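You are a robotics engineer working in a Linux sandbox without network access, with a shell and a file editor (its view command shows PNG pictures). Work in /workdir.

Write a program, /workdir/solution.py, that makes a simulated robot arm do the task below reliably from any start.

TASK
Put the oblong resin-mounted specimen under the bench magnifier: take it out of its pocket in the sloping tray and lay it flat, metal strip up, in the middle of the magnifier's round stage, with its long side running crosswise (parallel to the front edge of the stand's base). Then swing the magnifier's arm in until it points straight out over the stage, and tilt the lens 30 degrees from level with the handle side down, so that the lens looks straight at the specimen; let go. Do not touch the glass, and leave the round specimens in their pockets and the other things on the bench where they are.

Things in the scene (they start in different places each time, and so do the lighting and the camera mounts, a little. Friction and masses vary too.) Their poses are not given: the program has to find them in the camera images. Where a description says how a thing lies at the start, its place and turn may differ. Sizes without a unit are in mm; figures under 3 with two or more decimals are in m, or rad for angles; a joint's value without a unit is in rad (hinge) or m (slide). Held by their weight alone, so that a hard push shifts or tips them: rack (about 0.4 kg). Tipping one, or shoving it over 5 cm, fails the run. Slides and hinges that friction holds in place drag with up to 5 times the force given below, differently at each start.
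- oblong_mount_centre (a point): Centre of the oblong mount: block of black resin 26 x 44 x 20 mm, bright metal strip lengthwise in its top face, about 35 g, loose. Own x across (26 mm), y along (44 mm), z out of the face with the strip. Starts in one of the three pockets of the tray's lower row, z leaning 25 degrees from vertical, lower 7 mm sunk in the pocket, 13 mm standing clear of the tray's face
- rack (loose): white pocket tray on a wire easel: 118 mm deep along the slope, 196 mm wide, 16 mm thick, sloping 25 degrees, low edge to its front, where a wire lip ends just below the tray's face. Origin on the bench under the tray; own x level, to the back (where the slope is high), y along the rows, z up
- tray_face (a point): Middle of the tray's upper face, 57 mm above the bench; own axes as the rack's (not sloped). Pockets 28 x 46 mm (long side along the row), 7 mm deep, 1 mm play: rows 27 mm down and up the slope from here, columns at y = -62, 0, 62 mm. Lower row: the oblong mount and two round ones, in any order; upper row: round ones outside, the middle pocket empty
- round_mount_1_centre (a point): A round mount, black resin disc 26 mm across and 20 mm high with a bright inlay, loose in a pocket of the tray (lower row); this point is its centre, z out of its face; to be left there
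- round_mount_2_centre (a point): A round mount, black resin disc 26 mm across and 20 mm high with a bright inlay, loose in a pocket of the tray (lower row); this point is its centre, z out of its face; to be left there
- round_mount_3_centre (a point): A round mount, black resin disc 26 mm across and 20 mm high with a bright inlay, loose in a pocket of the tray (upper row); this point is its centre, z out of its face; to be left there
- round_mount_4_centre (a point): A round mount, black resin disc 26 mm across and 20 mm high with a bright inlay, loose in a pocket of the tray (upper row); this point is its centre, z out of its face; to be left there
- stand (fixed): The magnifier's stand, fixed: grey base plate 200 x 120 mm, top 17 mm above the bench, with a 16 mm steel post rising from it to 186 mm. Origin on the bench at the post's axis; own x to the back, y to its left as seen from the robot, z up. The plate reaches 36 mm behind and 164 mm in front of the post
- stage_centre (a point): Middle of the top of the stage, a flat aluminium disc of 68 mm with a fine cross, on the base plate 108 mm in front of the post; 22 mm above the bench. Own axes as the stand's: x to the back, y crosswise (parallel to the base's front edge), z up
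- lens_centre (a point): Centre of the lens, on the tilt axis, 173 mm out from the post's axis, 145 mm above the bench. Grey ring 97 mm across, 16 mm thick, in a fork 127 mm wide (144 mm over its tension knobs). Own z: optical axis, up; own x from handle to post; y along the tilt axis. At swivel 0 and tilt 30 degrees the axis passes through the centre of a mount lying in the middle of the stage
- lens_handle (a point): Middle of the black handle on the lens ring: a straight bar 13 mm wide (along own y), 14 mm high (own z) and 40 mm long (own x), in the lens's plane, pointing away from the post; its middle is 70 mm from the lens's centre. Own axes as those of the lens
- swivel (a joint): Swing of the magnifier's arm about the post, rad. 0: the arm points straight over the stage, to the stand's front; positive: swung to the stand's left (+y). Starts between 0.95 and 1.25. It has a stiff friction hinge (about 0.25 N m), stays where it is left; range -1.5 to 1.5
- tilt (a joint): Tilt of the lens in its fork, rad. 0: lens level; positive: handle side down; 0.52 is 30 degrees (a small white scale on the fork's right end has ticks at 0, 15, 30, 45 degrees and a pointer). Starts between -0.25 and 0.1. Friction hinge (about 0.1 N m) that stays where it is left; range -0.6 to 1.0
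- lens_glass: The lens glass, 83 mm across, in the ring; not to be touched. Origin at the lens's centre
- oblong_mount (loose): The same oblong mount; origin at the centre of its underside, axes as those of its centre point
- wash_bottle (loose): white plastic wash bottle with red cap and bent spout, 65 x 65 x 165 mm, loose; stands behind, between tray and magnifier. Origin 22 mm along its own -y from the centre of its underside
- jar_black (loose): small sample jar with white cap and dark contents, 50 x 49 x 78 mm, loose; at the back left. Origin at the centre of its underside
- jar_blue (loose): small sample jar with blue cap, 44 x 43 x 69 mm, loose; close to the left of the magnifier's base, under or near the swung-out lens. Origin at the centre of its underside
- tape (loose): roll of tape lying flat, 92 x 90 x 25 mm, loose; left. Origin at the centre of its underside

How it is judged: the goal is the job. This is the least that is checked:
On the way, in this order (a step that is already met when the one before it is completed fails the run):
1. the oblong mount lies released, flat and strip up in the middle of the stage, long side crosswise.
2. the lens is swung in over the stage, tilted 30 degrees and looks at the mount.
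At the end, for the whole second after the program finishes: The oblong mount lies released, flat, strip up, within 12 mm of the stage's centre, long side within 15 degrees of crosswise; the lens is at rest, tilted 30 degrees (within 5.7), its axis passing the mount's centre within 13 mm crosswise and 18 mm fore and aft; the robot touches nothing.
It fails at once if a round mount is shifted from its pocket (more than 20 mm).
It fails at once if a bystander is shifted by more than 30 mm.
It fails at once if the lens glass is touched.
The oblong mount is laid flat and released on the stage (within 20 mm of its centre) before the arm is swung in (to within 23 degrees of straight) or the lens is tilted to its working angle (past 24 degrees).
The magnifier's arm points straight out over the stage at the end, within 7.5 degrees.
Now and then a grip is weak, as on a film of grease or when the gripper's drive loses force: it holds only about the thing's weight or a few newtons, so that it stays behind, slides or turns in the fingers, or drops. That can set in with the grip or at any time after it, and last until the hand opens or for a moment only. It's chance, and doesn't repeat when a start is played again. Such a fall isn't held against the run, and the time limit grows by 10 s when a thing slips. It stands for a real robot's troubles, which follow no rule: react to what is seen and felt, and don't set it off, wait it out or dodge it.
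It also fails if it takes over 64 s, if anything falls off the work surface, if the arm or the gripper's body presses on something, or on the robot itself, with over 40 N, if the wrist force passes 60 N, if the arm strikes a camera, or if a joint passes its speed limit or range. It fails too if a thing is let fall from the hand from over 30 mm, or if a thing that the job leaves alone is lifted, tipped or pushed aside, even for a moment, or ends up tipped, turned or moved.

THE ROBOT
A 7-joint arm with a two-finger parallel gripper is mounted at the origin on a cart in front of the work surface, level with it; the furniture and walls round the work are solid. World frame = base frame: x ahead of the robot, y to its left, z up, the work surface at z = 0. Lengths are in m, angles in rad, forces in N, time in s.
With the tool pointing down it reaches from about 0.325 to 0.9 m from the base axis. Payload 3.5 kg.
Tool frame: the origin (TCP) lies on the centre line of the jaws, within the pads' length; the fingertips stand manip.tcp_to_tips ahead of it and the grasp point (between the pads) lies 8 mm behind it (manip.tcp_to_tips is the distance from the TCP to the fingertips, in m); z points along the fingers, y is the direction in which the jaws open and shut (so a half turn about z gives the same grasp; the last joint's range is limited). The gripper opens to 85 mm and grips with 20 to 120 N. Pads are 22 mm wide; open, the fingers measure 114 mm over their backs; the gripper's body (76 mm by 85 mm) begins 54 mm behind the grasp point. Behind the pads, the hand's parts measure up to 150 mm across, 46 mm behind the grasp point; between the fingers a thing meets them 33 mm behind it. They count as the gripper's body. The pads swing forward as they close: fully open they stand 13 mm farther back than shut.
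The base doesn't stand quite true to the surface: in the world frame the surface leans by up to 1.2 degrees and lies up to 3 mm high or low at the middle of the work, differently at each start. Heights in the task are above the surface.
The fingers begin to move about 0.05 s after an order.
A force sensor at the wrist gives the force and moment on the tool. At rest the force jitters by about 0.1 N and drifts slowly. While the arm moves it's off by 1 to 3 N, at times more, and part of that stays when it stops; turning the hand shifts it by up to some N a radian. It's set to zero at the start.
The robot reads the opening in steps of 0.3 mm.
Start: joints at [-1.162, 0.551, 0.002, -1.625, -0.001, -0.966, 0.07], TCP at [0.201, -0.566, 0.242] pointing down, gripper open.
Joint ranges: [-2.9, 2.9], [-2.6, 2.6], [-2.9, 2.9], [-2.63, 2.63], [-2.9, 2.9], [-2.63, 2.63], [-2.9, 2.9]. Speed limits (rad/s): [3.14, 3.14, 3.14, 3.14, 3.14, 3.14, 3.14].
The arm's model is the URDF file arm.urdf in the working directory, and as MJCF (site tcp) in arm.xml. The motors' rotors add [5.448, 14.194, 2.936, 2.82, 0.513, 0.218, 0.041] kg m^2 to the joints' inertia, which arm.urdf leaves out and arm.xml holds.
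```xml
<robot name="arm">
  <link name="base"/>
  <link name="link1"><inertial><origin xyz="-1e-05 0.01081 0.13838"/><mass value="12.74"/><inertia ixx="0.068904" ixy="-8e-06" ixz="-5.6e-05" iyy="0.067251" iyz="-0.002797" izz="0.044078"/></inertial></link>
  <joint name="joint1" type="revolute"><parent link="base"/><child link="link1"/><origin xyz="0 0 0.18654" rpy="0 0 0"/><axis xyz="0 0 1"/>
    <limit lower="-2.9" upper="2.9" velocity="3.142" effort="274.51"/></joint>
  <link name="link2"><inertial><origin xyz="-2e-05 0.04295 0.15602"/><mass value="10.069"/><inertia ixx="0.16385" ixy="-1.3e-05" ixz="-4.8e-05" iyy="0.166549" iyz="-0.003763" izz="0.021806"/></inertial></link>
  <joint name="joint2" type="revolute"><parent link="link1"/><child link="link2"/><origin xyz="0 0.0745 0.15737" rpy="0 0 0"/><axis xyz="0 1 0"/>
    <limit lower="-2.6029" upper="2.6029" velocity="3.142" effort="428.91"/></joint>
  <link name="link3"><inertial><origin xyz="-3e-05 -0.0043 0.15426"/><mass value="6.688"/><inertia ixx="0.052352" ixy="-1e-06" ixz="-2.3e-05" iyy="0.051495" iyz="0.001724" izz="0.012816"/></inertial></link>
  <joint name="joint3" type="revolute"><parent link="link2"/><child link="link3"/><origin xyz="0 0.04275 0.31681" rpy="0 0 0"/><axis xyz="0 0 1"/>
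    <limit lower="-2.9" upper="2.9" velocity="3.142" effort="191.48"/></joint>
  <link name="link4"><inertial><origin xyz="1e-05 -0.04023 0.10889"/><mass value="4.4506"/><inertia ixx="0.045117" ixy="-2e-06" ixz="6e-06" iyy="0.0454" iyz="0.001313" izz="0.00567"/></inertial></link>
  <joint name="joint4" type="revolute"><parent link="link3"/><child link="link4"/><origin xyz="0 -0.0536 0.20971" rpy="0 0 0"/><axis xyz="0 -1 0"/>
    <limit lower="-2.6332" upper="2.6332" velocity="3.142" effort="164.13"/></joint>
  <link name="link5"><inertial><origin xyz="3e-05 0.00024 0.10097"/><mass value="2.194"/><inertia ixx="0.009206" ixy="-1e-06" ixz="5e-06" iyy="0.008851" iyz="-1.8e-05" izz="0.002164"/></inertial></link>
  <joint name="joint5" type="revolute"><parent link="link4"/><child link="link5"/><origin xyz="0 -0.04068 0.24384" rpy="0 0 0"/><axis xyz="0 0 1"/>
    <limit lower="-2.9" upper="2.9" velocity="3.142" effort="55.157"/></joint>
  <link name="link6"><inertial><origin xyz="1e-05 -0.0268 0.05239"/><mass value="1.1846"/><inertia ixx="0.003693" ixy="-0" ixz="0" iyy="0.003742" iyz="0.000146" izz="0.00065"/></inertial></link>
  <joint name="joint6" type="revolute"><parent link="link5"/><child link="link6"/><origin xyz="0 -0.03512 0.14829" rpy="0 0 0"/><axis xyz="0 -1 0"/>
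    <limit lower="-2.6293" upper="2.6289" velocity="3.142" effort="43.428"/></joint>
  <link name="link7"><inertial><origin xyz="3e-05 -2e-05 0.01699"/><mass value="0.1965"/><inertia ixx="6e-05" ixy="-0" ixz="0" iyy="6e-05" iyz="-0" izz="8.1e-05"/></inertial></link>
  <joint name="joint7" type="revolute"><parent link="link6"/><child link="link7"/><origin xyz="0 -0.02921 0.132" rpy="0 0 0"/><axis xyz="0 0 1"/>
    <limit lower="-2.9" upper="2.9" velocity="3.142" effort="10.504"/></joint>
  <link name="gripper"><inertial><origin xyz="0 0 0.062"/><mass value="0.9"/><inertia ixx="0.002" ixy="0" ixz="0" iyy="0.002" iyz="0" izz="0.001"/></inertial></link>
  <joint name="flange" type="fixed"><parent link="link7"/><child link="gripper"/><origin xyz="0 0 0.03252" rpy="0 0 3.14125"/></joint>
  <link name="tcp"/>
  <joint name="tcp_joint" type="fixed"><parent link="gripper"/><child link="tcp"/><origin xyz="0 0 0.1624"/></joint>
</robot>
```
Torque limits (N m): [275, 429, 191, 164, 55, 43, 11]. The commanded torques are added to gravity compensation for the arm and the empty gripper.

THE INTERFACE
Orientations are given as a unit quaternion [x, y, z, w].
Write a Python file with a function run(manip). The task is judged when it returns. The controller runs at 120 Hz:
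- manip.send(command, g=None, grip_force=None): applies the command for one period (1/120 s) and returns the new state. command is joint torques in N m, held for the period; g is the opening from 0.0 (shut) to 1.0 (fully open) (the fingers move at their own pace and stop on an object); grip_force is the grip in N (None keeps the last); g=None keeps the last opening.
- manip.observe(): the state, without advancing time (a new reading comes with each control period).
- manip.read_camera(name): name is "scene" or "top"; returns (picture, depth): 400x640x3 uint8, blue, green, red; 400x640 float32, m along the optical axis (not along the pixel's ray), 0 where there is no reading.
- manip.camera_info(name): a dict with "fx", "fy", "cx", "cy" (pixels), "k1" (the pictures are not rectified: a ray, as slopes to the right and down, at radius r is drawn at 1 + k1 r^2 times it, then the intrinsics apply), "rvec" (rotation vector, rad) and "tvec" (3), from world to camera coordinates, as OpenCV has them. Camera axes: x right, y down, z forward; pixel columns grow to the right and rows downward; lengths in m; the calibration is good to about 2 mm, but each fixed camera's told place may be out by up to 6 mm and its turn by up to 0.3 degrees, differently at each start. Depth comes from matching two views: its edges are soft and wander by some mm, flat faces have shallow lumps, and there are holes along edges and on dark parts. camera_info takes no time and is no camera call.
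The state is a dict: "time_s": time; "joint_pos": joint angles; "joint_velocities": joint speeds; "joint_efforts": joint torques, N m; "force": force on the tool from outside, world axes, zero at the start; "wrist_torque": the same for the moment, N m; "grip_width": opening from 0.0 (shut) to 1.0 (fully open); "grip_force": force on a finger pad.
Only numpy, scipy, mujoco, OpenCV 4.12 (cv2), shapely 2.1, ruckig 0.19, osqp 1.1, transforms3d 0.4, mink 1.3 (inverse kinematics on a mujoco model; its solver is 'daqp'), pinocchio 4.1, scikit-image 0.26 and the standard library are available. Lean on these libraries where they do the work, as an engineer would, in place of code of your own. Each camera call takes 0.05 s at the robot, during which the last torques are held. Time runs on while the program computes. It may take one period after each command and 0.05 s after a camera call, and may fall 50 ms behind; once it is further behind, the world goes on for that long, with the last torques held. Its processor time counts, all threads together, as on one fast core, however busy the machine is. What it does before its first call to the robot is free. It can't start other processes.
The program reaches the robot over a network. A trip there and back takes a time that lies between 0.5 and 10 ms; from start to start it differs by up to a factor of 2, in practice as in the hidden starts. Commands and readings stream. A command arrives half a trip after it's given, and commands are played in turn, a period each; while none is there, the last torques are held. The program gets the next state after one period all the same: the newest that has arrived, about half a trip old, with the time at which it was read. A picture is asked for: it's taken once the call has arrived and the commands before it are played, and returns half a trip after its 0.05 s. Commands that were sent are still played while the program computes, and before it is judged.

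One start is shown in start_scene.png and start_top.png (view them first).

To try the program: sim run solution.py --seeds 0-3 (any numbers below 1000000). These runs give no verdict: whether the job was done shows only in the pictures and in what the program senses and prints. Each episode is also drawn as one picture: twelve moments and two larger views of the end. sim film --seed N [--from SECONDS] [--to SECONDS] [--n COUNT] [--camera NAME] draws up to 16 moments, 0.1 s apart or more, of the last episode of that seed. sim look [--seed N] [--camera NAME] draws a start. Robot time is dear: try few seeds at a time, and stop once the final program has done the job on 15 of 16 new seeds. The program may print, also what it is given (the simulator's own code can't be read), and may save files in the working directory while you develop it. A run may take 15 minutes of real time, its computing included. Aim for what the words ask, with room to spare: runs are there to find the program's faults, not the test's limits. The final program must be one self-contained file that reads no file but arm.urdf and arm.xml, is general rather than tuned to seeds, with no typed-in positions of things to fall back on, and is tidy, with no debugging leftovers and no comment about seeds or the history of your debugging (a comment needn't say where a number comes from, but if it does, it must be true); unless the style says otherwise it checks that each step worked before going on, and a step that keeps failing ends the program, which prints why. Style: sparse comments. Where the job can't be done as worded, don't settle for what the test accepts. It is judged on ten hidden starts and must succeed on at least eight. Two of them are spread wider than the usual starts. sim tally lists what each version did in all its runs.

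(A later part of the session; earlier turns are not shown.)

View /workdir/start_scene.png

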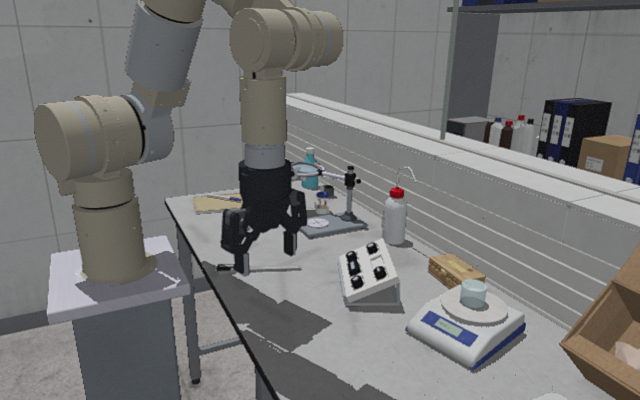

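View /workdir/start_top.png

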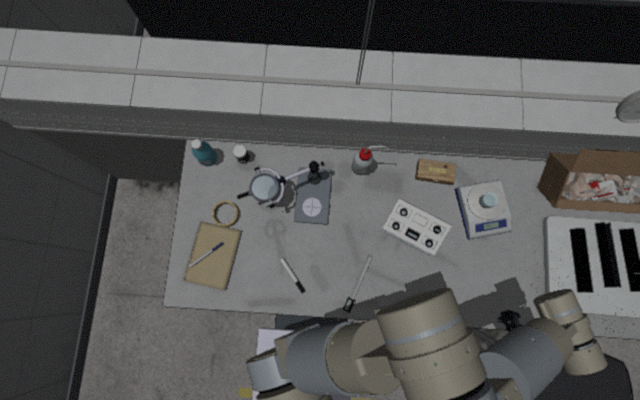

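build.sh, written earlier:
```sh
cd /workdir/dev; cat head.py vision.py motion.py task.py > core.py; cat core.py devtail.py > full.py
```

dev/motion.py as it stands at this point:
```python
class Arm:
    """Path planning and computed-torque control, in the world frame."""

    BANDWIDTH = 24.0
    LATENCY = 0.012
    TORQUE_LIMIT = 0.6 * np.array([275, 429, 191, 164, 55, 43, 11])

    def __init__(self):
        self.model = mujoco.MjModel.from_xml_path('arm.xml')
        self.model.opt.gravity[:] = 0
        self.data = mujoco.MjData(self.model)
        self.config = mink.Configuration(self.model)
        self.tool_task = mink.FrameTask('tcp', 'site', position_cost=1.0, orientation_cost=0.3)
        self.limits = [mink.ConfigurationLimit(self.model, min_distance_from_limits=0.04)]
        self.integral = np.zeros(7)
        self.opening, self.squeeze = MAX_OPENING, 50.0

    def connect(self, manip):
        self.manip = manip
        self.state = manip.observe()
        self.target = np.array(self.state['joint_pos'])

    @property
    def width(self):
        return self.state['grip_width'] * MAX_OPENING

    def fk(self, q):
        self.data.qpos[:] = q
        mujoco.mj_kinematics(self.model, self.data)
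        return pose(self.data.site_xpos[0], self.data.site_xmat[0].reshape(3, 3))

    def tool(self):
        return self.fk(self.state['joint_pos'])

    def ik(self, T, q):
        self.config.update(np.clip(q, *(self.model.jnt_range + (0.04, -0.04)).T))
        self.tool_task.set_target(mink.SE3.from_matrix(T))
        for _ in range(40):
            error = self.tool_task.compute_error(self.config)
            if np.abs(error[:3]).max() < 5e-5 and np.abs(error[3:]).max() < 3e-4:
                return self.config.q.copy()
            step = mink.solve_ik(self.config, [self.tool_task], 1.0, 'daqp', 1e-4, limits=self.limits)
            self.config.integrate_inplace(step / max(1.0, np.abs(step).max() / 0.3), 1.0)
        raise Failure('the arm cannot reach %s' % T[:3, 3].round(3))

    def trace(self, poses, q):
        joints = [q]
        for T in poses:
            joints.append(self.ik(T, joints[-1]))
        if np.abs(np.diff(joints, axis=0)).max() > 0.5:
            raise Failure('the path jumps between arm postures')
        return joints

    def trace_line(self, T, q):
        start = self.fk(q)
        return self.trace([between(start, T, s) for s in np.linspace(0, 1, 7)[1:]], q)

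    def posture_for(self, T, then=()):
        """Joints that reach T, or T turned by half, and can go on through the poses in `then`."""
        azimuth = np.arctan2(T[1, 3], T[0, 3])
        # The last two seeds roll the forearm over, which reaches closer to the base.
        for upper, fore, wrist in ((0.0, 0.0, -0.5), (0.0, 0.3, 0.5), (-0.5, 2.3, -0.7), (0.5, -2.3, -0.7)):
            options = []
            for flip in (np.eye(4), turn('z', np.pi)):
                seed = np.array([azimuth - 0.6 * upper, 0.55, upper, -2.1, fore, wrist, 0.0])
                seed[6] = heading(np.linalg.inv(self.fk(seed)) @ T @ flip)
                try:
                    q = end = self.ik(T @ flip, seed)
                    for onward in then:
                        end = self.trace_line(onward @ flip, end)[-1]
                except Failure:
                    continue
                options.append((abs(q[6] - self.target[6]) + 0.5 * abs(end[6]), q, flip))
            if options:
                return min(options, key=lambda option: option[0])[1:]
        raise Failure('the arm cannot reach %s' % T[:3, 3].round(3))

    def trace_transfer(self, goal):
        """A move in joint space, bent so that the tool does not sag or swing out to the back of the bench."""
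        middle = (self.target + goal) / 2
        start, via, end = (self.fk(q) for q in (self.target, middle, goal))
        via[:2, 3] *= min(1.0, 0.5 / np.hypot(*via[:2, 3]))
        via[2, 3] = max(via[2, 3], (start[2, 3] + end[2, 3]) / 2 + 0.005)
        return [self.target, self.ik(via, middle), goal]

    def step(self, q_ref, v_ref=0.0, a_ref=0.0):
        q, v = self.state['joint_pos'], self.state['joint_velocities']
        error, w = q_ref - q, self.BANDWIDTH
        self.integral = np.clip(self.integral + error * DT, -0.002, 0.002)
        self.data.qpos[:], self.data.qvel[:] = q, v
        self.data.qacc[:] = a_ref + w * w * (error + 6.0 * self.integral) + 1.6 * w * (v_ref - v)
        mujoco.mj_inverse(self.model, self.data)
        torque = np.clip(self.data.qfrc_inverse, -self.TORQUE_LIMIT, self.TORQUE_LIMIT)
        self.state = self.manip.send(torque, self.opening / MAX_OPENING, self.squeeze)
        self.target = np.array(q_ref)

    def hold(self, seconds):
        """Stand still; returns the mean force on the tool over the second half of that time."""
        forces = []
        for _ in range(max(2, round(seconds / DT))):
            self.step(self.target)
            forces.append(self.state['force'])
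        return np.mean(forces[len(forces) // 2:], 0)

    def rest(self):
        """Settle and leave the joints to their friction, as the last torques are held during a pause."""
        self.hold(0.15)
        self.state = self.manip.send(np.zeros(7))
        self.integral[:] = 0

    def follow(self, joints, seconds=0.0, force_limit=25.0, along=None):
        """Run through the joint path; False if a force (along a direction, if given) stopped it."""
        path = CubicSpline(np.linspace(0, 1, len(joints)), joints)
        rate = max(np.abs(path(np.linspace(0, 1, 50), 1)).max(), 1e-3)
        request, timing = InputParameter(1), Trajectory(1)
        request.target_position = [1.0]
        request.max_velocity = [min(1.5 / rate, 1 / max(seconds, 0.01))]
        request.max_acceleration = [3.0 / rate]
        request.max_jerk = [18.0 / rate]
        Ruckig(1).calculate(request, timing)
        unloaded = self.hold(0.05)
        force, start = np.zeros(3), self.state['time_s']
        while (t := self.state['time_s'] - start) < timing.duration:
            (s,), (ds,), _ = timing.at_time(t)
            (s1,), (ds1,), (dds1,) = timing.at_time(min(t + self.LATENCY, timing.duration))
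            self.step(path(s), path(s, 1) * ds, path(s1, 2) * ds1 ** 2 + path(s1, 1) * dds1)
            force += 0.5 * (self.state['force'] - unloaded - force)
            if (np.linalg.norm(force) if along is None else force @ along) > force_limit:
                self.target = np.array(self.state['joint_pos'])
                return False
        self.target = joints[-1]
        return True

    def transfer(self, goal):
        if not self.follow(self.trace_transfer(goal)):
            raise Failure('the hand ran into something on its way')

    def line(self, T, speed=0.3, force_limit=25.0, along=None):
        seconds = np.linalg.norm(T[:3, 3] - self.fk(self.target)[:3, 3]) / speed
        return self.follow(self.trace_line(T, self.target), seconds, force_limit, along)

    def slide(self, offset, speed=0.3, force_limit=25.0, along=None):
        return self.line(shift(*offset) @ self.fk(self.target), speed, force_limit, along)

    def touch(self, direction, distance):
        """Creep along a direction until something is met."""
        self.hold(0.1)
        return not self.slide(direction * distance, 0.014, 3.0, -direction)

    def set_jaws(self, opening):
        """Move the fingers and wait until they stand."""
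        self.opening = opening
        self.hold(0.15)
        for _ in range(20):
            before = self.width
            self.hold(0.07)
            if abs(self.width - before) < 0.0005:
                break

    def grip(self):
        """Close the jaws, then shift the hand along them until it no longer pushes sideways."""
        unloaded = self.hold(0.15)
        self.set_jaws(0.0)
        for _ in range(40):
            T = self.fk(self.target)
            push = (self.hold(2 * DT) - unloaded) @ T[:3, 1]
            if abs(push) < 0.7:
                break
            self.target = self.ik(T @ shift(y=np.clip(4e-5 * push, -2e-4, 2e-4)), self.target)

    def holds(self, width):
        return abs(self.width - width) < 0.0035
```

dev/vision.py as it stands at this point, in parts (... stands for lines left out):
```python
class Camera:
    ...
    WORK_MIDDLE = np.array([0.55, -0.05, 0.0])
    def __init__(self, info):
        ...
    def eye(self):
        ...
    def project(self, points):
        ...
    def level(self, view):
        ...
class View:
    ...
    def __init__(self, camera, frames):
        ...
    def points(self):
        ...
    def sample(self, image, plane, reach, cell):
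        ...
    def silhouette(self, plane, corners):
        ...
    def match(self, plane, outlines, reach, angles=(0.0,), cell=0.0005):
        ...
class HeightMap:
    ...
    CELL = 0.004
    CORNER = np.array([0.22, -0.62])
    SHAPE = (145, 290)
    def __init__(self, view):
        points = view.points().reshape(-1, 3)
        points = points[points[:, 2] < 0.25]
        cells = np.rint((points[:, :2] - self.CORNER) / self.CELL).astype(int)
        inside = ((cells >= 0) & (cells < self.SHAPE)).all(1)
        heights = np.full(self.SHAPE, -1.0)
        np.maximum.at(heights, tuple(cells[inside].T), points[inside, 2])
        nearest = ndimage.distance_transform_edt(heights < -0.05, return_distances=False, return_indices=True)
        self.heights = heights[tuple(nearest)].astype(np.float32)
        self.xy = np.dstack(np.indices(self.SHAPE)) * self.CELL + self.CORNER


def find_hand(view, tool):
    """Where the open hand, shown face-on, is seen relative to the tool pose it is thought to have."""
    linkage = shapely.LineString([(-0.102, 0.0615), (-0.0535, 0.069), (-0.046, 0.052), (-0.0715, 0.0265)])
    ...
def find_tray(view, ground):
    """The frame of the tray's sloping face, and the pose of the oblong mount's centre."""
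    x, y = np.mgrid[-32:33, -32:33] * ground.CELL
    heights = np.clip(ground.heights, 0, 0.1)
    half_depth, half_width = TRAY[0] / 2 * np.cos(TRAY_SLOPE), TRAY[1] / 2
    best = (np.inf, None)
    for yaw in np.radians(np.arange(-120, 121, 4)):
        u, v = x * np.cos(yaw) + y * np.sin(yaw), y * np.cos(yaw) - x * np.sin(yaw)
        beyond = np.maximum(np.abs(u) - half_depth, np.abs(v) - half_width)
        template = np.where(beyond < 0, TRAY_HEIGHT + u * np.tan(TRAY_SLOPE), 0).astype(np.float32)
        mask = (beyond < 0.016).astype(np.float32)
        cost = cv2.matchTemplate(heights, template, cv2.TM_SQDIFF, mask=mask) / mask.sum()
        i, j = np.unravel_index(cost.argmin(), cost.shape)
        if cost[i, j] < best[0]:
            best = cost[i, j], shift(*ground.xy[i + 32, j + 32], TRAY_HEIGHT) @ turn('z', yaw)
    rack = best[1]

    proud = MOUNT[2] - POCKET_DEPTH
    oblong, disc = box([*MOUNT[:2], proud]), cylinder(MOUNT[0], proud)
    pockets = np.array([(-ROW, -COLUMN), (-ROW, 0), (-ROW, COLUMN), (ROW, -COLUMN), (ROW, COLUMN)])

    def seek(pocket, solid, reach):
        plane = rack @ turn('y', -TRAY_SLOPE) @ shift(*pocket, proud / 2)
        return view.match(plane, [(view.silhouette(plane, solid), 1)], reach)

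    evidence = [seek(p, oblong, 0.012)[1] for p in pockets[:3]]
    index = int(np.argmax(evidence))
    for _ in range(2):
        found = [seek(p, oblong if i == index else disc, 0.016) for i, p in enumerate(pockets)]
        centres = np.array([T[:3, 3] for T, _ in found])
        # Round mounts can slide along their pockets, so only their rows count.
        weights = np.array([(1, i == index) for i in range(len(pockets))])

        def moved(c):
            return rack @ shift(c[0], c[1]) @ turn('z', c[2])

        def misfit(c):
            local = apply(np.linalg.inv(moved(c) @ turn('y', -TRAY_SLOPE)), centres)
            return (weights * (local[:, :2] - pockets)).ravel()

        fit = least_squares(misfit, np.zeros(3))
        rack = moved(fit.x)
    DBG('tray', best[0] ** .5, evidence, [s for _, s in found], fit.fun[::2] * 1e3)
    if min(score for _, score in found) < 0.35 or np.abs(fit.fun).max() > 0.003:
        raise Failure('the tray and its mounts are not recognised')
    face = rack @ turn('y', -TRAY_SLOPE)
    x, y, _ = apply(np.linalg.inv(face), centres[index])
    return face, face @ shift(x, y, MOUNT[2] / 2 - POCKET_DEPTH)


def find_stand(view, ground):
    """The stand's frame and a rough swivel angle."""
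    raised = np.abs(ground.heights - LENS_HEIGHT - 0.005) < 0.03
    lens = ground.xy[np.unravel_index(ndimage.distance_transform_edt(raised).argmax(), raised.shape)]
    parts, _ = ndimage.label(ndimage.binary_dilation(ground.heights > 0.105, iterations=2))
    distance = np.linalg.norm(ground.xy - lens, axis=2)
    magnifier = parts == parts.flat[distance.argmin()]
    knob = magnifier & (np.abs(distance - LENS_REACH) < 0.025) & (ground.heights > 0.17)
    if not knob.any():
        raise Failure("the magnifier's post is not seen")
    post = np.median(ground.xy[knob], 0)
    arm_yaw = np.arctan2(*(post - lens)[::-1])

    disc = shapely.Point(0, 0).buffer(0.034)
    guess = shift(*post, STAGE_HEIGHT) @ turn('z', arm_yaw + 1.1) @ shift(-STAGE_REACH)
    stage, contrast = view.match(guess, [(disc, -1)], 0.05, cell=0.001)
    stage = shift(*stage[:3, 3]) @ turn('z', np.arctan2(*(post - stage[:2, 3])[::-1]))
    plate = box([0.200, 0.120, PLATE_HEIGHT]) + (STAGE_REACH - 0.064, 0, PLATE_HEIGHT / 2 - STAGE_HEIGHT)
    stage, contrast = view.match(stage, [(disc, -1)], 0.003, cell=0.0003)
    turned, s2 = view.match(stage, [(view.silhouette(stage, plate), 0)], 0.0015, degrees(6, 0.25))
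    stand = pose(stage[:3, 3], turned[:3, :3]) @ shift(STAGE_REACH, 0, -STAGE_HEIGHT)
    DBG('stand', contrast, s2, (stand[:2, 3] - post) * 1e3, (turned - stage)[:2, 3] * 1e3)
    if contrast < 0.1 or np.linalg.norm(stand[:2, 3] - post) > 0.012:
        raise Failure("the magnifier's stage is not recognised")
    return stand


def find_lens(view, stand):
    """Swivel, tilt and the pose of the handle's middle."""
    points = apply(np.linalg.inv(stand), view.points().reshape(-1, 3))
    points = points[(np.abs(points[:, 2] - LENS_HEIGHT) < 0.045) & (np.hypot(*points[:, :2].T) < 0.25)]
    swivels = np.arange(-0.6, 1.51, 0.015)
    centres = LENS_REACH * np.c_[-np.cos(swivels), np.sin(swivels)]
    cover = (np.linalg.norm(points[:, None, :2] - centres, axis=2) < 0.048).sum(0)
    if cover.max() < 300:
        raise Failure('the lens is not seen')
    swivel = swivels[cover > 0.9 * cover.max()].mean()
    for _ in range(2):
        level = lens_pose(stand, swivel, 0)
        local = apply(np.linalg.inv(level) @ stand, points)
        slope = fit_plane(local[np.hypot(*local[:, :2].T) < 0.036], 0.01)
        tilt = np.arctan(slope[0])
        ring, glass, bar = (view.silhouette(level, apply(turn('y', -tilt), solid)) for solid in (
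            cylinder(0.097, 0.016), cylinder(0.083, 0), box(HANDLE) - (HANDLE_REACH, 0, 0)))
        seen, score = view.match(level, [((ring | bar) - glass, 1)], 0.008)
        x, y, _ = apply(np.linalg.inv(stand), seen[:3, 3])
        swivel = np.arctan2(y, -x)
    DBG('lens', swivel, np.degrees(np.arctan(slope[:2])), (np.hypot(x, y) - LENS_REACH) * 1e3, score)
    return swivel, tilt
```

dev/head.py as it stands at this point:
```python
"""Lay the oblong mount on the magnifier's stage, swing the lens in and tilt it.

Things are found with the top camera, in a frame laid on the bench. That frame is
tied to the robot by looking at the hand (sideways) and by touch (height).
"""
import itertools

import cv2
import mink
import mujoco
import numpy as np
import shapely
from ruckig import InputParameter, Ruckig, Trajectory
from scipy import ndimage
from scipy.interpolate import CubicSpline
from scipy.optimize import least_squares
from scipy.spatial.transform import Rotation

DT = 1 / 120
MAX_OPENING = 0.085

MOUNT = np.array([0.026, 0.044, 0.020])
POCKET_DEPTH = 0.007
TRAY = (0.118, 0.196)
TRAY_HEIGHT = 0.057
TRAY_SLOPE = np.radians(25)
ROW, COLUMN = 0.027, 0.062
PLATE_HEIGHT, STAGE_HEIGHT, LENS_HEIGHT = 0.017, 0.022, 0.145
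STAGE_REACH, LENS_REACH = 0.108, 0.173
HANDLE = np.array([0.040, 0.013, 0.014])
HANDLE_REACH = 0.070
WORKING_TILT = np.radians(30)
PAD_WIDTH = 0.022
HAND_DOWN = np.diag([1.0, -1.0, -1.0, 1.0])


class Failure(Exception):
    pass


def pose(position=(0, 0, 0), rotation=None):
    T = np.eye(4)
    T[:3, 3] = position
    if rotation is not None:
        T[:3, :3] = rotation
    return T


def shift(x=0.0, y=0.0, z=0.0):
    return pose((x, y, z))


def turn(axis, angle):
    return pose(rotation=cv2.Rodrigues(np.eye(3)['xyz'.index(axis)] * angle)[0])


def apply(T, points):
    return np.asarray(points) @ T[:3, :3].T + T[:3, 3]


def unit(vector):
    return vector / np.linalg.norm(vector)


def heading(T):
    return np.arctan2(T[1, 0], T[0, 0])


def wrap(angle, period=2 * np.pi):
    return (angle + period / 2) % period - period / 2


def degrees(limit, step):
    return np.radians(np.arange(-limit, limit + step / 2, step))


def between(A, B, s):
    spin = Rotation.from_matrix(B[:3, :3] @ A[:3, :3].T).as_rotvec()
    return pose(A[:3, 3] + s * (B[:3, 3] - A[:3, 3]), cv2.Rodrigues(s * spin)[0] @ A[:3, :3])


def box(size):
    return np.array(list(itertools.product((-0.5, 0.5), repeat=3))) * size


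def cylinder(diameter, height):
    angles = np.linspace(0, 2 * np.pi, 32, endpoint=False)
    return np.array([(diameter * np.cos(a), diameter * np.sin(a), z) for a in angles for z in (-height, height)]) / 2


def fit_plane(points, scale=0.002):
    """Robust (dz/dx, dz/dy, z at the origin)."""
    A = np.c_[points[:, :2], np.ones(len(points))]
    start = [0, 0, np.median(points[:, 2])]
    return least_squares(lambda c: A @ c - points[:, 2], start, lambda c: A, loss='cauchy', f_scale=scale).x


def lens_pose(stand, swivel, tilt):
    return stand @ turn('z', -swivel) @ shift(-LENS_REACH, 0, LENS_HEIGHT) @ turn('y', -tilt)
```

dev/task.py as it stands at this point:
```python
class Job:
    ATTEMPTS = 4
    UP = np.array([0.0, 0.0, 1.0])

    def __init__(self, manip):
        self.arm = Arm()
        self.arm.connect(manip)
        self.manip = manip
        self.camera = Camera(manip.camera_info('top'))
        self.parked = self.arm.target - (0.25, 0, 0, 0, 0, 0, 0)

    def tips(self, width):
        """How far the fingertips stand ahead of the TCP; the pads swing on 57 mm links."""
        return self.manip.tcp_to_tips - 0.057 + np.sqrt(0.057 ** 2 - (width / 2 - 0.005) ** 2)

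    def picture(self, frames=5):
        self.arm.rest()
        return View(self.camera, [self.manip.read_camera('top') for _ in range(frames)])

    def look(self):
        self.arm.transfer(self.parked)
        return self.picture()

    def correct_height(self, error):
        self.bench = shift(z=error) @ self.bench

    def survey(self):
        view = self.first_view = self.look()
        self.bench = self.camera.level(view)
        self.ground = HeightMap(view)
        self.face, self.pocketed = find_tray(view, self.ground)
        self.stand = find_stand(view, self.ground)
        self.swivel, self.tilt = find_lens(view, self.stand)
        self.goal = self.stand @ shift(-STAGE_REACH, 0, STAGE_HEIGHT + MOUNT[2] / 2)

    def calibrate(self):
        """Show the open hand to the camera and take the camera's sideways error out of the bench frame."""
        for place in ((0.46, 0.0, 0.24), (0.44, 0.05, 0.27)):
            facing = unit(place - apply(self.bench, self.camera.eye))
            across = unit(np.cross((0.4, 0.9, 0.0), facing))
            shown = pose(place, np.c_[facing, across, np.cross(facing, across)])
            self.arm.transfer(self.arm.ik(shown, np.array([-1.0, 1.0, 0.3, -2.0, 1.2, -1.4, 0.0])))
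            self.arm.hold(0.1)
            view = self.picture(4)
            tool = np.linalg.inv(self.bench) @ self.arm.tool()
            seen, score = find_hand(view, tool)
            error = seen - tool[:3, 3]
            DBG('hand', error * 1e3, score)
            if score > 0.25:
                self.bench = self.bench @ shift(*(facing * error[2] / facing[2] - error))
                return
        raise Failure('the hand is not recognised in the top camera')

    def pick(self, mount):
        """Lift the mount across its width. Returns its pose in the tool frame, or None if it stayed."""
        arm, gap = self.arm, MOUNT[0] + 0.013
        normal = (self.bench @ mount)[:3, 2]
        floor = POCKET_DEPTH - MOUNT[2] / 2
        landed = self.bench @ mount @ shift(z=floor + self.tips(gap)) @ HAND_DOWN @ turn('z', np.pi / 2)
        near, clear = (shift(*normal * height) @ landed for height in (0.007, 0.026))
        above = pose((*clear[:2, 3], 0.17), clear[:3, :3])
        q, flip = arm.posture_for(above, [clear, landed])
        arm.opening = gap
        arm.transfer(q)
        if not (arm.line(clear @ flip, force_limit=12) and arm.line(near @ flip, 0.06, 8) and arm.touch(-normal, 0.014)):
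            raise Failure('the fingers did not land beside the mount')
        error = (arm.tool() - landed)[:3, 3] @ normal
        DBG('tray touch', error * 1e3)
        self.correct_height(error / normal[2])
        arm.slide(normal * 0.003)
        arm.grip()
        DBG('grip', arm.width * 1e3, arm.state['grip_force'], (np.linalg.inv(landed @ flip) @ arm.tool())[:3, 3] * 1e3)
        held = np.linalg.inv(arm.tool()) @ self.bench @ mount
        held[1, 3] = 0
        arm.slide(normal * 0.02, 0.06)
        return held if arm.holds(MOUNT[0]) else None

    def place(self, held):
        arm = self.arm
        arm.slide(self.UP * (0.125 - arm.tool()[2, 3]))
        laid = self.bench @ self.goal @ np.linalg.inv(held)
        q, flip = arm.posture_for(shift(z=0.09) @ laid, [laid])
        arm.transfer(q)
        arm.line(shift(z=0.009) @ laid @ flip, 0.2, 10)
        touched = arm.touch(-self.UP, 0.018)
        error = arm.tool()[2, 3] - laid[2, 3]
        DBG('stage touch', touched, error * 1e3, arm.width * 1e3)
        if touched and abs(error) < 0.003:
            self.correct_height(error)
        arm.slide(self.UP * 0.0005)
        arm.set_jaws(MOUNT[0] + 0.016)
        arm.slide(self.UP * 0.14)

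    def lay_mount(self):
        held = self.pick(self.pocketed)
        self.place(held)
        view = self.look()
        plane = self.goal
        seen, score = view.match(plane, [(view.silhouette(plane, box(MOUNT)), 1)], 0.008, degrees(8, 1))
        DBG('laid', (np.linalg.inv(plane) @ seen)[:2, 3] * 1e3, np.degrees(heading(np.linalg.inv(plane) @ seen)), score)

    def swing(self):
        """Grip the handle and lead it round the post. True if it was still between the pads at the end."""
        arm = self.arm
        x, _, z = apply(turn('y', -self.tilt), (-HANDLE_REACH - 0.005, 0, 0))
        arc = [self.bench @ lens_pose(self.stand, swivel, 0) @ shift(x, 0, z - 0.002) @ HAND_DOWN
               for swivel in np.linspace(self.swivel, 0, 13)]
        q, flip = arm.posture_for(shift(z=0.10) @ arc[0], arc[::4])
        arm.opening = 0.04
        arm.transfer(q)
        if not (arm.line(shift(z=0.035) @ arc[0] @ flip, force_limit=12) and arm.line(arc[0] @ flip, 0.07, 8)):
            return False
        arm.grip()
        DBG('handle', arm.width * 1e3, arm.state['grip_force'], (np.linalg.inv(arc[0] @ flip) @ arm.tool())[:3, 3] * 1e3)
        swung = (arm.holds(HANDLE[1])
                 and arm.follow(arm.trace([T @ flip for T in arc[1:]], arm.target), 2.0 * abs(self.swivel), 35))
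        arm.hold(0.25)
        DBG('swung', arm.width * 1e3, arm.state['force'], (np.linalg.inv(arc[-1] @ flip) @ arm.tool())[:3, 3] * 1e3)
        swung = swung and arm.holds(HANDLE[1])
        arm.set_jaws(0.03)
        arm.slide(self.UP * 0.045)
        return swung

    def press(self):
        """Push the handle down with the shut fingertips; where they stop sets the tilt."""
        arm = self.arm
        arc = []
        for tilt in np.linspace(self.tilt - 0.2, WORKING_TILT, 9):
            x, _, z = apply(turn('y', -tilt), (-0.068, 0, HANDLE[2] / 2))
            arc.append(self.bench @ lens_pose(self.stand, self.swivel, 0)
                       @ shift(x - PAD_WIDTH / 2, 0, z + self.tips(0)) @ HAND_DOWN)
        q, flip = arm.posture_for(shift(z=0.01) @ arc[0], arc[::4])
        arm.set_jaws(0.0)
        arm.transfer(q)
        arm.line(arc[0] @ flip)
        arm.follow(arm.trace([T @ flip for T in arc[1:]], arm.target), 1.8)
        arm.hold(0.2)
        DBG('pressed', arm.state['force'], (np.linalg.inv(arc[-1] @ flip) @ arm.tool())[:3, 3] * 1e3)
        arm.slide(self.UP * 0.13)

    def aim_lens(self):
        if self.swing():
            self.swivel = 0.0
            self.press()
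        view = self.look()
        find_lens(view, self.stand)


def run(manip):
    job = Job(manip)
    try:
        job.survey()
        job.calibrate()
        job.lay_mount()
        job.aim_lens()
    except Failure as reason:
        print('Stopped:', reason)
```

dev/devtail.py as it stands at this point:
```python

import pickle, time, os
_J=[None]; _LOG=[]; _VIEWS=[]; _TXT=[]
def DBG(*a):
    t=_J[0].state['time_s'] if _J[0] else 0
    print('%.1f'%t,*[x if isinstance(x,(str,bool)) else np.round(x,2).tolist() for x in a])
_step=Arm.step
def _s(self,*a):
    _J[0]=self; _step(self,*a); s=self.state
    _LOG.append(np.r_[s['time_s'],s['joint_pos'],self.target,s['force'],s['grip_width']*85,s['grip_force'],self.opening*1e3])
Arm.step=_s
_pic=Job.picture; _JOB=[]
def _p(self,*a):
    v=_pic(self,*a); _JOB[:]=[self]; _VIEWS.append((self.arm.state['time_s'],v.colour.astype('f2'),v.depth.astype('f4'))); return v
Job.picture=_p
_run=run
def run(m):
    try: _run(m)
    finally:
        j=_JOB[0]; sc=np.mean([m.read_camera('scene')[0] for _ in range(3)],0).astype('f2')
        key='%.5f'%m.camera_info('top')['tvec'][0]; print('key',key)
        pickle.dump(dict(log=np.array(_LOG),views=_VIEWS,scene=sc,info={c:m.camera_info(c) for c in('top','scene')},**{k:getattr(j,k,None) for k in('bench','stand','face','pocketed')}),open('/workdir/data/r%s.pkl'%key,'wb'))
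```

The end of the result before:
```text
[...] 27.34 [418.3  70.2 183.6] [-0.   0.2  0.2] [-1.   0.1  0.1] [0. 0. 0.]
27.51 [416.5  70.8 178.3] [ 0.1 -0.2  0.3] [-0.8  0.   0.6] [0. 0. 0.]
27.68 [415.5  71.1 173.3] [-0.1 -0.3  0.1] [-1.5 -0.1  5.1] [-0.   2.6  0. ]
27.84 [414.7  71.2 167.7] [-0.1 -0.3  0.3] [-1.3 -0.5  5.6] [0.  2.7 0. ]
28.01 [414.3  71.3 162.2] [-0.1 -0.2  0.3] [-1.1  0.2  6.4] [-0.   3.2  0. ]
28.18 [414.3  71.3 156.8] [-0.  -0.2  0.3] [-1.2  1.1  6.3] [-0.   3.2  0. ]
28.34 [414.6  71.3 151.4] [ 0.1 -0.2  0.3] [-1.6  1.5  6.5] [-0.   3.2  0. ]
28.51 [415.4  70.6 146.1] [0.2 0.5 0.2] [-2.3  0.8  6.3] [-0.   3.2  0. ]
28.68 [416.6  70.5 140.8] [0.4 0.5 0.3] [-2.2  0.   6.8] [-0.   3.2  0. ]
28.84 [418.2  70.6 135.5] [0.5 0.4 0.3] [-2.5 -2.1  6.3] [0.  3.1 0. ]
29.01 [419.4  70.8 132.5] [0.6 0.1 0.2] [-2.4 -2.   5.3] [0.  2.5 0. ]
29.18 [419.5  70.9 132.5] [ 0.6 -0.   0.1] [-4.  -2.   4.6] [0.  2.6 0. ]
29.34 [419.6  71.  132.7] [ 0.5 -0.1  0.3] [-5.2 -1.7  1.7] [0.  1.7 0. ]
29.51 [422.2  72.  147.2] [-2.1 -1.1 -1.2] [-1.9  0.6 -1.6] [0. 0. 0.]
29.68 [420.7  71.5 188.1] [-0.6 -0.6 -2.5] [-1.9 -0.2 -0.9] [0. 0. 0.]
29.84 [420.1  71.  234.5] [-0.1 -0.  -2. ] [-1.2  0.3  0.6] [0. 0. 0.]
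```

```bash
cd /workdir; python - <<'E'
s=open('dev/motion.py').read()
i=s.index("    def grip(self)");j=s.index("    def holds")
s=s[:i]+'''    def grip(self):
        """Close the jaws gently, give way until the hand no longer pushes on the thing, then squeeze."""
        unloaded = self.hold(0.15)
        self.squeeze = 20.0
        self.set_jaws(0.0)
        self.squeeze = 45.0
        for _ in range(30):
            T = self.fk(self.target)
            push = (self.hold(2 * DT) - unloaded) @ T[:3, :3] * (0, 1, 1)
            if np.linalg.norm(push) > 1.0:
                self.target = self.ik(T @ shift(*np.clip(4e-5 * push, -2e-4, 2e-4)), self.target)

'''+s[j:]
s=s.replace("direction * distance, 0.014, 3.0","direction * distance, 0.009, 2.5").replace("MAX_OPENING, 50.0","MAX_OPENING, 45.0")
s=s.replace("""        self.config.update(np.clip(q, *(self.model.jnt_range + (0.04, -0.04)).T))""","""        self.config.update(np.clip(q, *(self.model.jnt_range + (0.04, -0.04)).T))""").replace("< 5e-5 and","< 2e-5 and")
s=s.replace("""        return abs(self.width - width) < 0.0035""","""        return abs(self.width - width + 0.001) < 0.003""")
open('dev/motion.py','w').write(s)

s=open('dev/vision.py').read()
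s=s.replace("""        self.xy = np.dstack(np.indices(self.SHAPE)) * self.CELL + self.CORNER
""","""        self.xy = np.dstack(np.indices(self.SHAPE)) * self.CELL + self.CORNER

    def at(self, points):
        cells = (np.atleast_2d(points)[:, :2] - self.CORNER) / self.CELL
        return ndimage.map_coordinates(self.heights, cells.T, order=1, mode='nearest')
""")
s=s.replace("return face, face @ shift(x, y, MOUNT[2] / 2 - POCKET_DEPTH)","return face, Block(face @ shift(x, y, MOUNT[2] / 2 - POCKET_DEPTH), MOUNT, POCKET_DEPTH, True)")
s=s.replace("and the pose of the oblong mount's centre.","and the oblong mount in its pocket.")
s=s.replace('''    """Swivel, tilt and the pose of the handle's middle."""''','''    """Swivel and tilt."""''')
s=s.replace('''    """The stand's frame and a rough swivel angle."""''','''    """The stand's frame: the lens leads to the post, the post to the stage, and the plate gives the turn."""''')
s=s.replace('''def find_stand(''','''def find_mount(view, first_view, ground, face, pocketed):
    """The oblong mount, wherever it has come to rest: where it was, or where the scene has grown higher and darker."""
    points, before = view.points(), first_view.points()
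    change = np.minimum((points[..., 2] - before[..., 2]) / 0.01, (first_view.shade - view.shade) / 0.5)
    change = np.where((np.abs(points - (0.5, -0.05, 0.05)) < (0.29, 0.55, 0.08)).all(2), np.nan_to_num(change), 0)
    change = ndimage.gaussian_filter(np.clip(change, 0, 1.5), 2.5)
    spots = [pocketed.centre[:3, 3]]
    if change.max() > 0.3:
        blobs, _ = ndimage.label(change > 0.5 * change.max())
        spots.append(np.nanmean(points[blobs == blobs.flat[change.argmax()]], 0))

    candidates = []
    for spot in spots:
        x, y, _ = apply(np.linalg.inv(face), spot)
        if abs(x) < TRAY[0] / 2 and abs(y) < TRAY[1] / 2:
            support, sinks = face @ shift(x, y), (0.0, POCKET_DEPTH)
        else:
            support, sinks = shift(*spot[:2], np.median(ground.at(spot + box([0.015, 0.015, 0])))), (0.0,)
        for size, sunk in itertools.product((MOUNT, MOUNT[[2, 1, 0]], MOUNT[[2, 0, 1]]), sinks):
            solid = box(size - (0, 0, sunk))
            plane = support @ shift(z=(size[2] - sunk) / 2)
            for reach, angles, cell in ((0.012, degrees(90, 10), 0.001), (0.003, degrees(8, 1), 0.0005)):
                plane, score = view.match(plane, [(view.silhouette(plane, solid), 1)], reach, angles, cell)
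            x, y, _ = apply(np.linalg.inv(face), plane[:3, 3])
            seated = max(abs(abs(x) - ROW), abs(wrap(y, COLUMN))) < 0.003 and abs(plane[:3, 0] @ face[:3, 1]) < 0.1
            if bool(sunk) == (seated and len(sinks) > 1):
                candidates.append((score, plane @ shift(z=-sunk / 2), size, sunk))
    DBG('cands', *[np.r_[c[0], c[2][2] * 1e3, c[3] * 1e3] for c in candidates])
    score, centre, size, sunk = max(candidates, key=lambda candidate: candidate[0])
    top = view.sample(view.shade, centre @ shift(z=size[2] / 2), 0.01, 0.001)
    stripe = top[9:12].mean() - top[[2, 18]].mean()
    DBG('mount', score, size * 1e3, stripe, centre[:3, 3] * 1e3, np.degrees(heading(centre)))
    if score < 0.35:
        raise Failure('the oblong mount is nowhere to be seen')
    return Block(centre, size, sunk, stripe > 0.2)


def find_stand(''')
open('dev/vision.py','w').write(s)

s=open('dev/head.py').read()
s=s.replace("import itertools\n","import itertools\nfrom typing import NamedTuple\n").replace('''class Failure(Exception):
    pass
''','''class Failure(Exception):
    pass


class Block(NamedTuple):
    """The oblong mount at rest; `centre` has z out of the upper face and y along that face's long side."""

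    centre: np.ndarray
    size: np.ndarray
    sunk: float
    strip_up: bool
''')
open('dev/head.py','w').write(s)

s=open('dev/task.py').read()
i=s.index("    def pick(");j=s.index("    def swing(")
s=s[:i]+'''    def choose_grasp(self, block, ground):
        """The tool pose in the block's frame and the width gripped: across the block unless things are in the way."""
        options = []
        for axis, lift in itertools.product((0, 1), (0.003, 0.009)):
            width = block.size[axis]
            side, tips = width / 2 + JAW_PLAY, self.tips(width + 2 * JAW_PLAY)
            height = max(block.sunk + lift, block.size[2] - 0.025) - block.size[2] / 2
            grasp = shift(z=height + tips) @ HAND_DOWN @ turn('z', np.pi / 2 * (1 - axis))
            profile = ((0.011, side, tips), (0.011, side + 0.007, tips), (0.011, side + 0.014, tips - 0.006),
                       (0.02, side + 0.03, -0.045), (0.02, 0.066, -0.1), (0.04, 0.043, -0.06), (0.05, 0.05, -0.2))
            hand = apply(block.centre @ grasp, [(x * i, y * j, z) for x, y, z in profile for i in (-1, 0, 1) for j in (-1, 1)])
            overlap = (np.minimum(ground.at(hand), self.ground.at(hand)) - hand[:, 2]).max()
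            options.append((max(overlap, 0.002) + 0.001 * axis + 0.1 * lift, grasp, width))
        overlap, grasp, width = min(options, key=lambda option: option[0])
        DBG('grasp', [o[0] * 1e3 for o in options])
        if overlap > 0.012:
            raise Failure('the mount lies where the fingers cannot get at it')
        return grasp, width

    def pick(self, block, grasp, width):
        """Lift the mount. Returns its pose in the tool frame, or None if it stayed behind."""
        arm = self.arm
        normal = (self.bench @ block.centre)[:3, 2]
        landed = self.bench @ block.centre @ grasp
        near, clear = (shift(*normal * height) @ landed for height in (0.004, block.size[2] - block.sunk + 0.01))
        above = pose((*clear[:2, 3], 0.17), clear[:3, :3])
        q, flip = arm.posture_for(above, [clear, landed])
        arm.opening = width + 2 * JAW_PLAY
        arm.transfer(q)
        arrived = arm.line(clear @ flip, force_limit=10) and arm.line(near @ flip, 0.04, 5)
        if arrived and not self.height_known:
            self.height_known = arm.touch(-normal, 0.014)
            if self.height_known:
                error = (arm.tool() - landed)[:3, 3] @ normal + 0.003
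                DBG('tray touch', error * 1e3)
                self.correct_height(error / normal[2])
                landed = self.bench @ block.centre @ grasp
        if not arrived and (arm.tool() - landed)[:3, 3] @ normal > 0.008:
            return None
        if arrived:
            arm.line(landed @ flip, 0.03, 5)
        for _ in range(2):
            arm.grip()
            DBG('grip', arm.width * 1e3, arm.state['grip_force'], (np.linalg.inv(landed @ flip) @ arm.tool())[:3, 3] * 1e3)
            if arm.state['grip_force'] > 0.4 * arm.squeeze:
                break
            arm.set_jaws(width + 2 * JAW_PLAY)
        held = np.linalg.inv(arm.tool()) @ self.bench @ block.centre
        held[1, 3] = 0
        if not arm.holds(width):
            return None
        arm.slide(normal * 0.02, 0.06)
        return held if arm.holds(width) else None

    def place(self, held, width):
        """Set the mount down on the stage by touch, unless it is lost on the way."""
        arm = self.arm
        arm.slide(UP * (0.125 - arm.tool()[2, 3]))
        if not arm.holds(width):
            return
        laid = self.bench @ self.goal @ np.linalg.inv(held)
        q, flip = arm.posture_for(shift(z=0.125 - laid[2, 3]) @ laid, [laid])
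        arm.transfer(q)
        if not arm.holds(width):
            return
        if arm.line(shift(z=0.025) @ laid @ flip, 0.2, 10) and arm.line(shift(z=0.005) @ laid @ flip, 0.04, 5):
            touched = arm.touch(-UP, 0.014)
            error = arm.tool()[2, 3] - laid[2, 3]
            DBG('stage touch', touched, error * 1e3, arm.width * 1e3)
            if touched and abs(error) < 0.002:
                self.correct_height(error)

    def lay_mount(self):
        arm, block = self.arm, self.pocketed
        grasp, width = self.choose_grasp(block, self.ground)
        for _ in range(ATTEMPTS):
            held = self.pick(block, grasp, width)
            if held is not None:
                self.place(held, width)
            DBG('release', arm.width * 1e3, arm.tool()[:3, 3] * 1e3)
            arm.set_jaws(width + 2 * JAW_PLAY)
            arm.slide(-0.02 * arm.tool()[:3, 2]) if held is None else None
            arm.slide(UP * (0.19 - arm.tool()[2, 3]))
            view = self.look()
            block = find_mount(view, self.first_view, self.ground, self.face, self.pocketed)
            error = np.linalg.inv(self.goal) @ block.centre
            DBG('laid', error[:3, 3] * 1e3, np.degrees(wrap(heading(error), np.pi)))
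            if not block.strip_up:
                raise Failure('the mount has fallen over')
            if np.hypot(*error[:2, 3]) < 0.006 and abs(wrap(heading(error), np.pi)) < np.radians(7):
                return
            grasp, width = self.choose_grasp(block, HeightMap(view))
        raise Failure('the mount keeps missing the middle of the stage')

'''+s[j:]
s=s.replace("""    ATTEMPTS = 4
    UP = np.array([0.0, 0.0, 1.0])

""","").replace("self.UP","UP").replace("        self.manip = manip\n","        self.manip = manip\n        self.height_known = False\n")
i=s.index("    def aim_lens(");j=s.index("def run(")
s=s[:i]+'''    def aim_lens(self):
        for _ in range(ATTEMPTS):
            if abs(self.swivel) < SWIVEL_TOLERANCE or self.swing():
                self.press()
            else:
                self.arm.slide(UP * 0.06)
            self.swivel, self.tilt = find_lens(self.look(), self.stand)
            if abs(self.swivel) < SWIVEL_TOLERANCE and abs(self.tilt - WORKING_TILT) < TILT_TOLERANCE:
                return
        raise Failure('the lens stays at swivel %.0f and tilt %.0f degrees' % tuple(np.degrees([self.swivel, self.tilt])))


'''+s[j:]
s=s.replace("""        arm.slide(UP * 0.045)
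        return swung""","""        arm.slide(UP * 0.045)
        if swung:
            self.swivel = 0.0
        return swung""")
open('dev/task.py','w').write(s)
E
sed -i 's/^PAD_WIDTH = .*/&\nJAW_PLAY = 0.0065\nATTEMPTS = 4\nSWIVEL_TOLERANCE = np.radians(3)\nTILT_TOLERANCE = np.radians(4.5)\nUP = np.array([0.0, 0.0, 1.0])/' dev/head.py
sed -i "s/'face','pocketed')})/'face')},pocketed=tuple(j.pocketed))/" dev/devtail.py
sh dev/build.sh; sim run dev/full.py --seeds 1-5
```

```text
seed 1: ran (35.97 s, 0.33 s of it while the program computed)
  peaks (forces smoothed over 0.04 s; joint_speed as a share of its limit): {'wrist_N': 12.61, 'joint_speed': 0.48}
  printed:
    1.5 tray 0.019999999552965164 [0.73, 0.28, 0.28] [0.72, 0.69, 0.69, 0.71, 0.7] [0.23, 0.1, -0.03, -0.27, -0.02]
    1.5 stand 0.31 0.26 [2.16, -3.53] [-1.49, 0.54]
    1.5 lens 1.11 [-15.33, -0.59] 2.5 0.29
    3.9 hand [-3.14, 6.21, -0.38] 0.5
    3.9 grasp [4.17, 2.9, 3.3, 3.9]
    9.5 tray touch -4.6
    10.8 grip 24.52 46.35 [-0.04, -0.7, -0.85]
    15.5 stage touch True -1.57 24.52
    15.5 release 24.52 [514.54, 24.72, 42.36]
    18.8 cands [0.14, 20.0, 7.0] [0.12, 26.0, 0.0] [0.15, 44.0, 0.0] [0.68, 20.0, 0.0] [0.73, 26.0, 0.0] [0.41, 44.0, 0.0]
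    18.8 mount 0.73 [20.0, 44.0, 26.0] 0.8299999833106995 [510.54, 32.17, 33.14] -4.0
    18.8 laid [0.11, 1.08, 1.14] -0.48
    23.5 handle 12.1 52.39 [-0.0, -0.29, -0.04]
    26.5 swung 12.1 [-5.8, 2.75, 9.87] [-0.35, 0.22, -0.01]
    31.3 pressed [-1.25, 1.0, 1.26] [-1.46, 0.04, 0.32]
    34.3 lens 0.01 [32.09, 1.43] 1.5 0.28
    key -0.01681
seed 2: ran (35.35 s, 0.32 s of it while the program computed)
  peaks (forces smoothed over 0.04 s; joint_speed as a share of its limit): {'wrist_N': 11.45, 'joint_speed': 0.48}
  printed:
    1.5 tray 0.019999999552965164 [0.29, 0.28, 0.74] [0.74, 0.69, 0.72, 0.73, 0.7] [0.32, -0.3, 0.58, -0.17, -0.42]
    1.5 stand 0.33 0.21 [0.36, 2.33] [0.09, 1.0]
    1.5 lens 1.0 [1.5, -1.62] -3.0 0.34
    3.9 hand [4.81, 1.14, 0.75] 0.57
    3.9 grasp [2.3, 2.9, 3.3, 3.9]
    9.3 tray touch -0.39
    10.6 grip 24.52 47.31 [-0.06, -0.06, -0.43]
    15.3 stage touch True -0.25 24.52
    15.3 release 24.52 [523.49, 0.07, 41.6]
    18.5 cands [0.11, 20.0, 0.0] [0.07, 26.0, 0.0] [0.12, 44.0, 0.0] [0.62, 20.0, 0.0] [0.7, 26.0, 0.0] [0.36, 44.0, 0.0]
    18.5 mount 0.7 [20.0, 44.0, 26.0] 0.7200000286102295 [528.43, 1.62, 35.42] -8.0
    18.5 laid [-0.18, -0.38, 3.42] -3.94
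    23.2 handle 11.78 51.56 [-0.01, -0.87, -0.1]
    25.9 swung 11.78 [-7.08, 3.97, 8.24] [-0.65, 0.17, 0.07]
    30.8 pressed [-3.57, 0.13, 3.18] [-0.45, 0.07, 0.1]
    33.6 lens -0.01 [28.41, -0.93] -0.5 0.35
    key -0.00731
seed 3: ran (35.96 s, 0.33 s of it while the program computed)
  peaks (forces smoothed over 0.04 s; joint_speed as a share of its limit): {'wrist_N': 13.9, 'joint_speed': 0.48}
  printed:
    1.5 tray 0.019999999552965164 [0.28, 0.71, 0.27] [0.73, 0.71, 0.73, 0.73, 0.7] [-0.13, 0.5, 0.13, -0.13, -0.37]
    1.5 stand 0.27 0.2 [1.57, -1.65] [-0.49, -0.08]
    1.5 lens 1.03 [-11.45, 0.54] 0.5 0.23
    3.9 hand [1.17, -3.79, 0.07] 0.35
    3.9 grasp [2.3, 2.9, 3.3, 3.9]
    9.1 tray touch -2.96
    10.3 grip 24.52 45.38 [0.02, -0.18, -0.64]
    15.8 stage touch True -7.23 25.16
    15.8 release 25.16 [524.8, -4.01, 30.97]
    19.0 cands [0.09, 20.0, 0.0] [0.07, 26.0, 0.0] [0.1, 44.0, 0.0] [0.61, 20.0, 0.0] [0.65, 26.0, 0.0] [0.32, 44.0, 0.0]
    19.0 mount 0.65 [20.0, 44.0, 26.0] 0.6899999976158142 [525.64, -8.01, 35.16] 9.0
    19.0 laid [-1.16, -0.24, 3.16] 0.51
    23.7 handle 11.78 51.66 [-0.05, -1.56, -0.54]
    26.5 swung 11.78 [6.16, 5.83, -8.33] [1.7, -0.3, 0.04]
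    31.4 pressed [-1.45, -0.31, 2.3] [-0.95, -0.13, 0.09]
    34.2 lens 0.0 [30.95, -1.8] -1.5 0.23
    key -0.01486
seed 4: ran (34.59 s, 0.33 s of it while the program computed)
  peaks (forces smoothed over 0.04 s; joint_speed as a share of its limit): {'wrist_N': 8.49, 'joint_speed': 0.47}
  printed:
    1.5 tray 0.019999999552965164 [0.28, 0.72, 0.25] [0.74, 0.72, 0.72, 0.74, 0.7] [-0.15, 0.6, -0.15, -0.15, -0.15]
    1.5 stand 0.2 0.2 [0.68, 2.6] [-1.15, -1.39]
    1.5 lens 1.03 [-3.67, 1.25] -0.0 0.33
    3.8 hand [-4.93, 1.11, -0.69] 0.5
    3.8 grasp [2.3, 2.9, 3.3, 3.9]
    8.3 tray touch 2.59
    9.5 grip 24.52 44.88 [-0.17, -0.37, -0.79]
    14.3 stage touch True 0.3 24.52
    14.3 release 24.52 [570.75, 42.6, 44.55]
    17.6 cands [0.09, 20.0, 0.0] [0.06, 26.0, 0.0] [0.06, 44.0, 0.0] [0.61, 20.0, 0.0] [0.69, 26.0, 0.0] [0.36, 44.0, 0.0]
    17.6 mount 0.69 [20.0, 44.0, 26.0] 0.7900000214576721 [564.86, 42.01, 35.91] -8.0
    17.6 laid [-0.06, -1.41, 3.91] -3.32
    22.4 handle 11.78 52.09 [0.06, -0.67, -0.02]
    25.2 swung 11.78 [1.86, 4.69, -6.04] [0.11, -0.09, -0.02]
    30.0 pressed [-1.42, 0.82, 4.8] [-0.25, 0.06, 0.14]
    32.9 lens 0.0 [31.68, 1.9] 1.5 0.31
    key 0.01029
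seed 5: ran (44.7 s, 0.33 s of it while the program computed)
  peaks (forces smoothed over 0.04 s; joint_speed as a share of its limit): {'wrist_N': 11.94, 'joint_speed': 0.47}
  printed:
    1.5 tray 0.019999999552965164 [0.75, 0.29, 0.28] [0.73, 0.69, 0.73, 0.7, 0.71] [-0.08, 0.3, 0.18, -0.08, -0.32]
    1.5 stand 0.31 0.27 [-3.87, 0.38] [0.5, -0.01]
    1.5 lens 0.94 [0.09, 1.2] -1.0 0.27
    3.9 hand [-0.36, 0.16, -0.05] 0.39
    3.9 grasp [3.45, 2.9, 3.3, 3.9]
    11.7 grip 23.89 44.14 [0.12, -0.03, -0.57]
    16.7 stage touch True -0.21 23.89
    16.7 release 23.89 [592.49, 117.79, 50.55]
    19.9 cands [0.1, 20.0, 0.0] [0.06, 26.0, 0.0] [0.09, 44.0, 0.0] [0.62, 20.0, 0.0] [0.69, 26.0, 0.0] [0.31, 44.0, 0.0]
    19.9 mount 0.69 [20.0, 44.0, 26.0] 0.7599999904632568 [593.17, 118.51, 31.93] -2.0
    19.9 laid [1.03, -0.1, -0.07] -0.81
    24.7 handle 11.78 51.67 [0.02, -1.27, -0.13]
    27.3 swung 11.78 [9.7, 2.96, 5.62] [0.87, -0.69, 0.02]
    32.1 pressed [-6.47, 0.44, 2.43] [-0.78, 0.33, 0.13]
    35.1 lens -0.0 [25.42, 1.22] -3.0 0.26
    40.0 pressed [-1.86, 0.1, 6.6] [-0.15, -0.02, -0.07]
    43.0 lens -0.0 [25.81, 0.97] -2.5 0.26
    key -0.00448
seed 1 drawn, picture: /workdir/pics/film_17_1.png
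seed 2 drawn, picture: /workdir/pics/film_17_2.png
seed 3 drawn, picture: /workdir/pics/film_17_3.png
seed 4 drawn, picture: /workdir/pics/film_17_4.png
seed 5 drawn, picture: /workdir/pics/film_17_5.png
5 run
```

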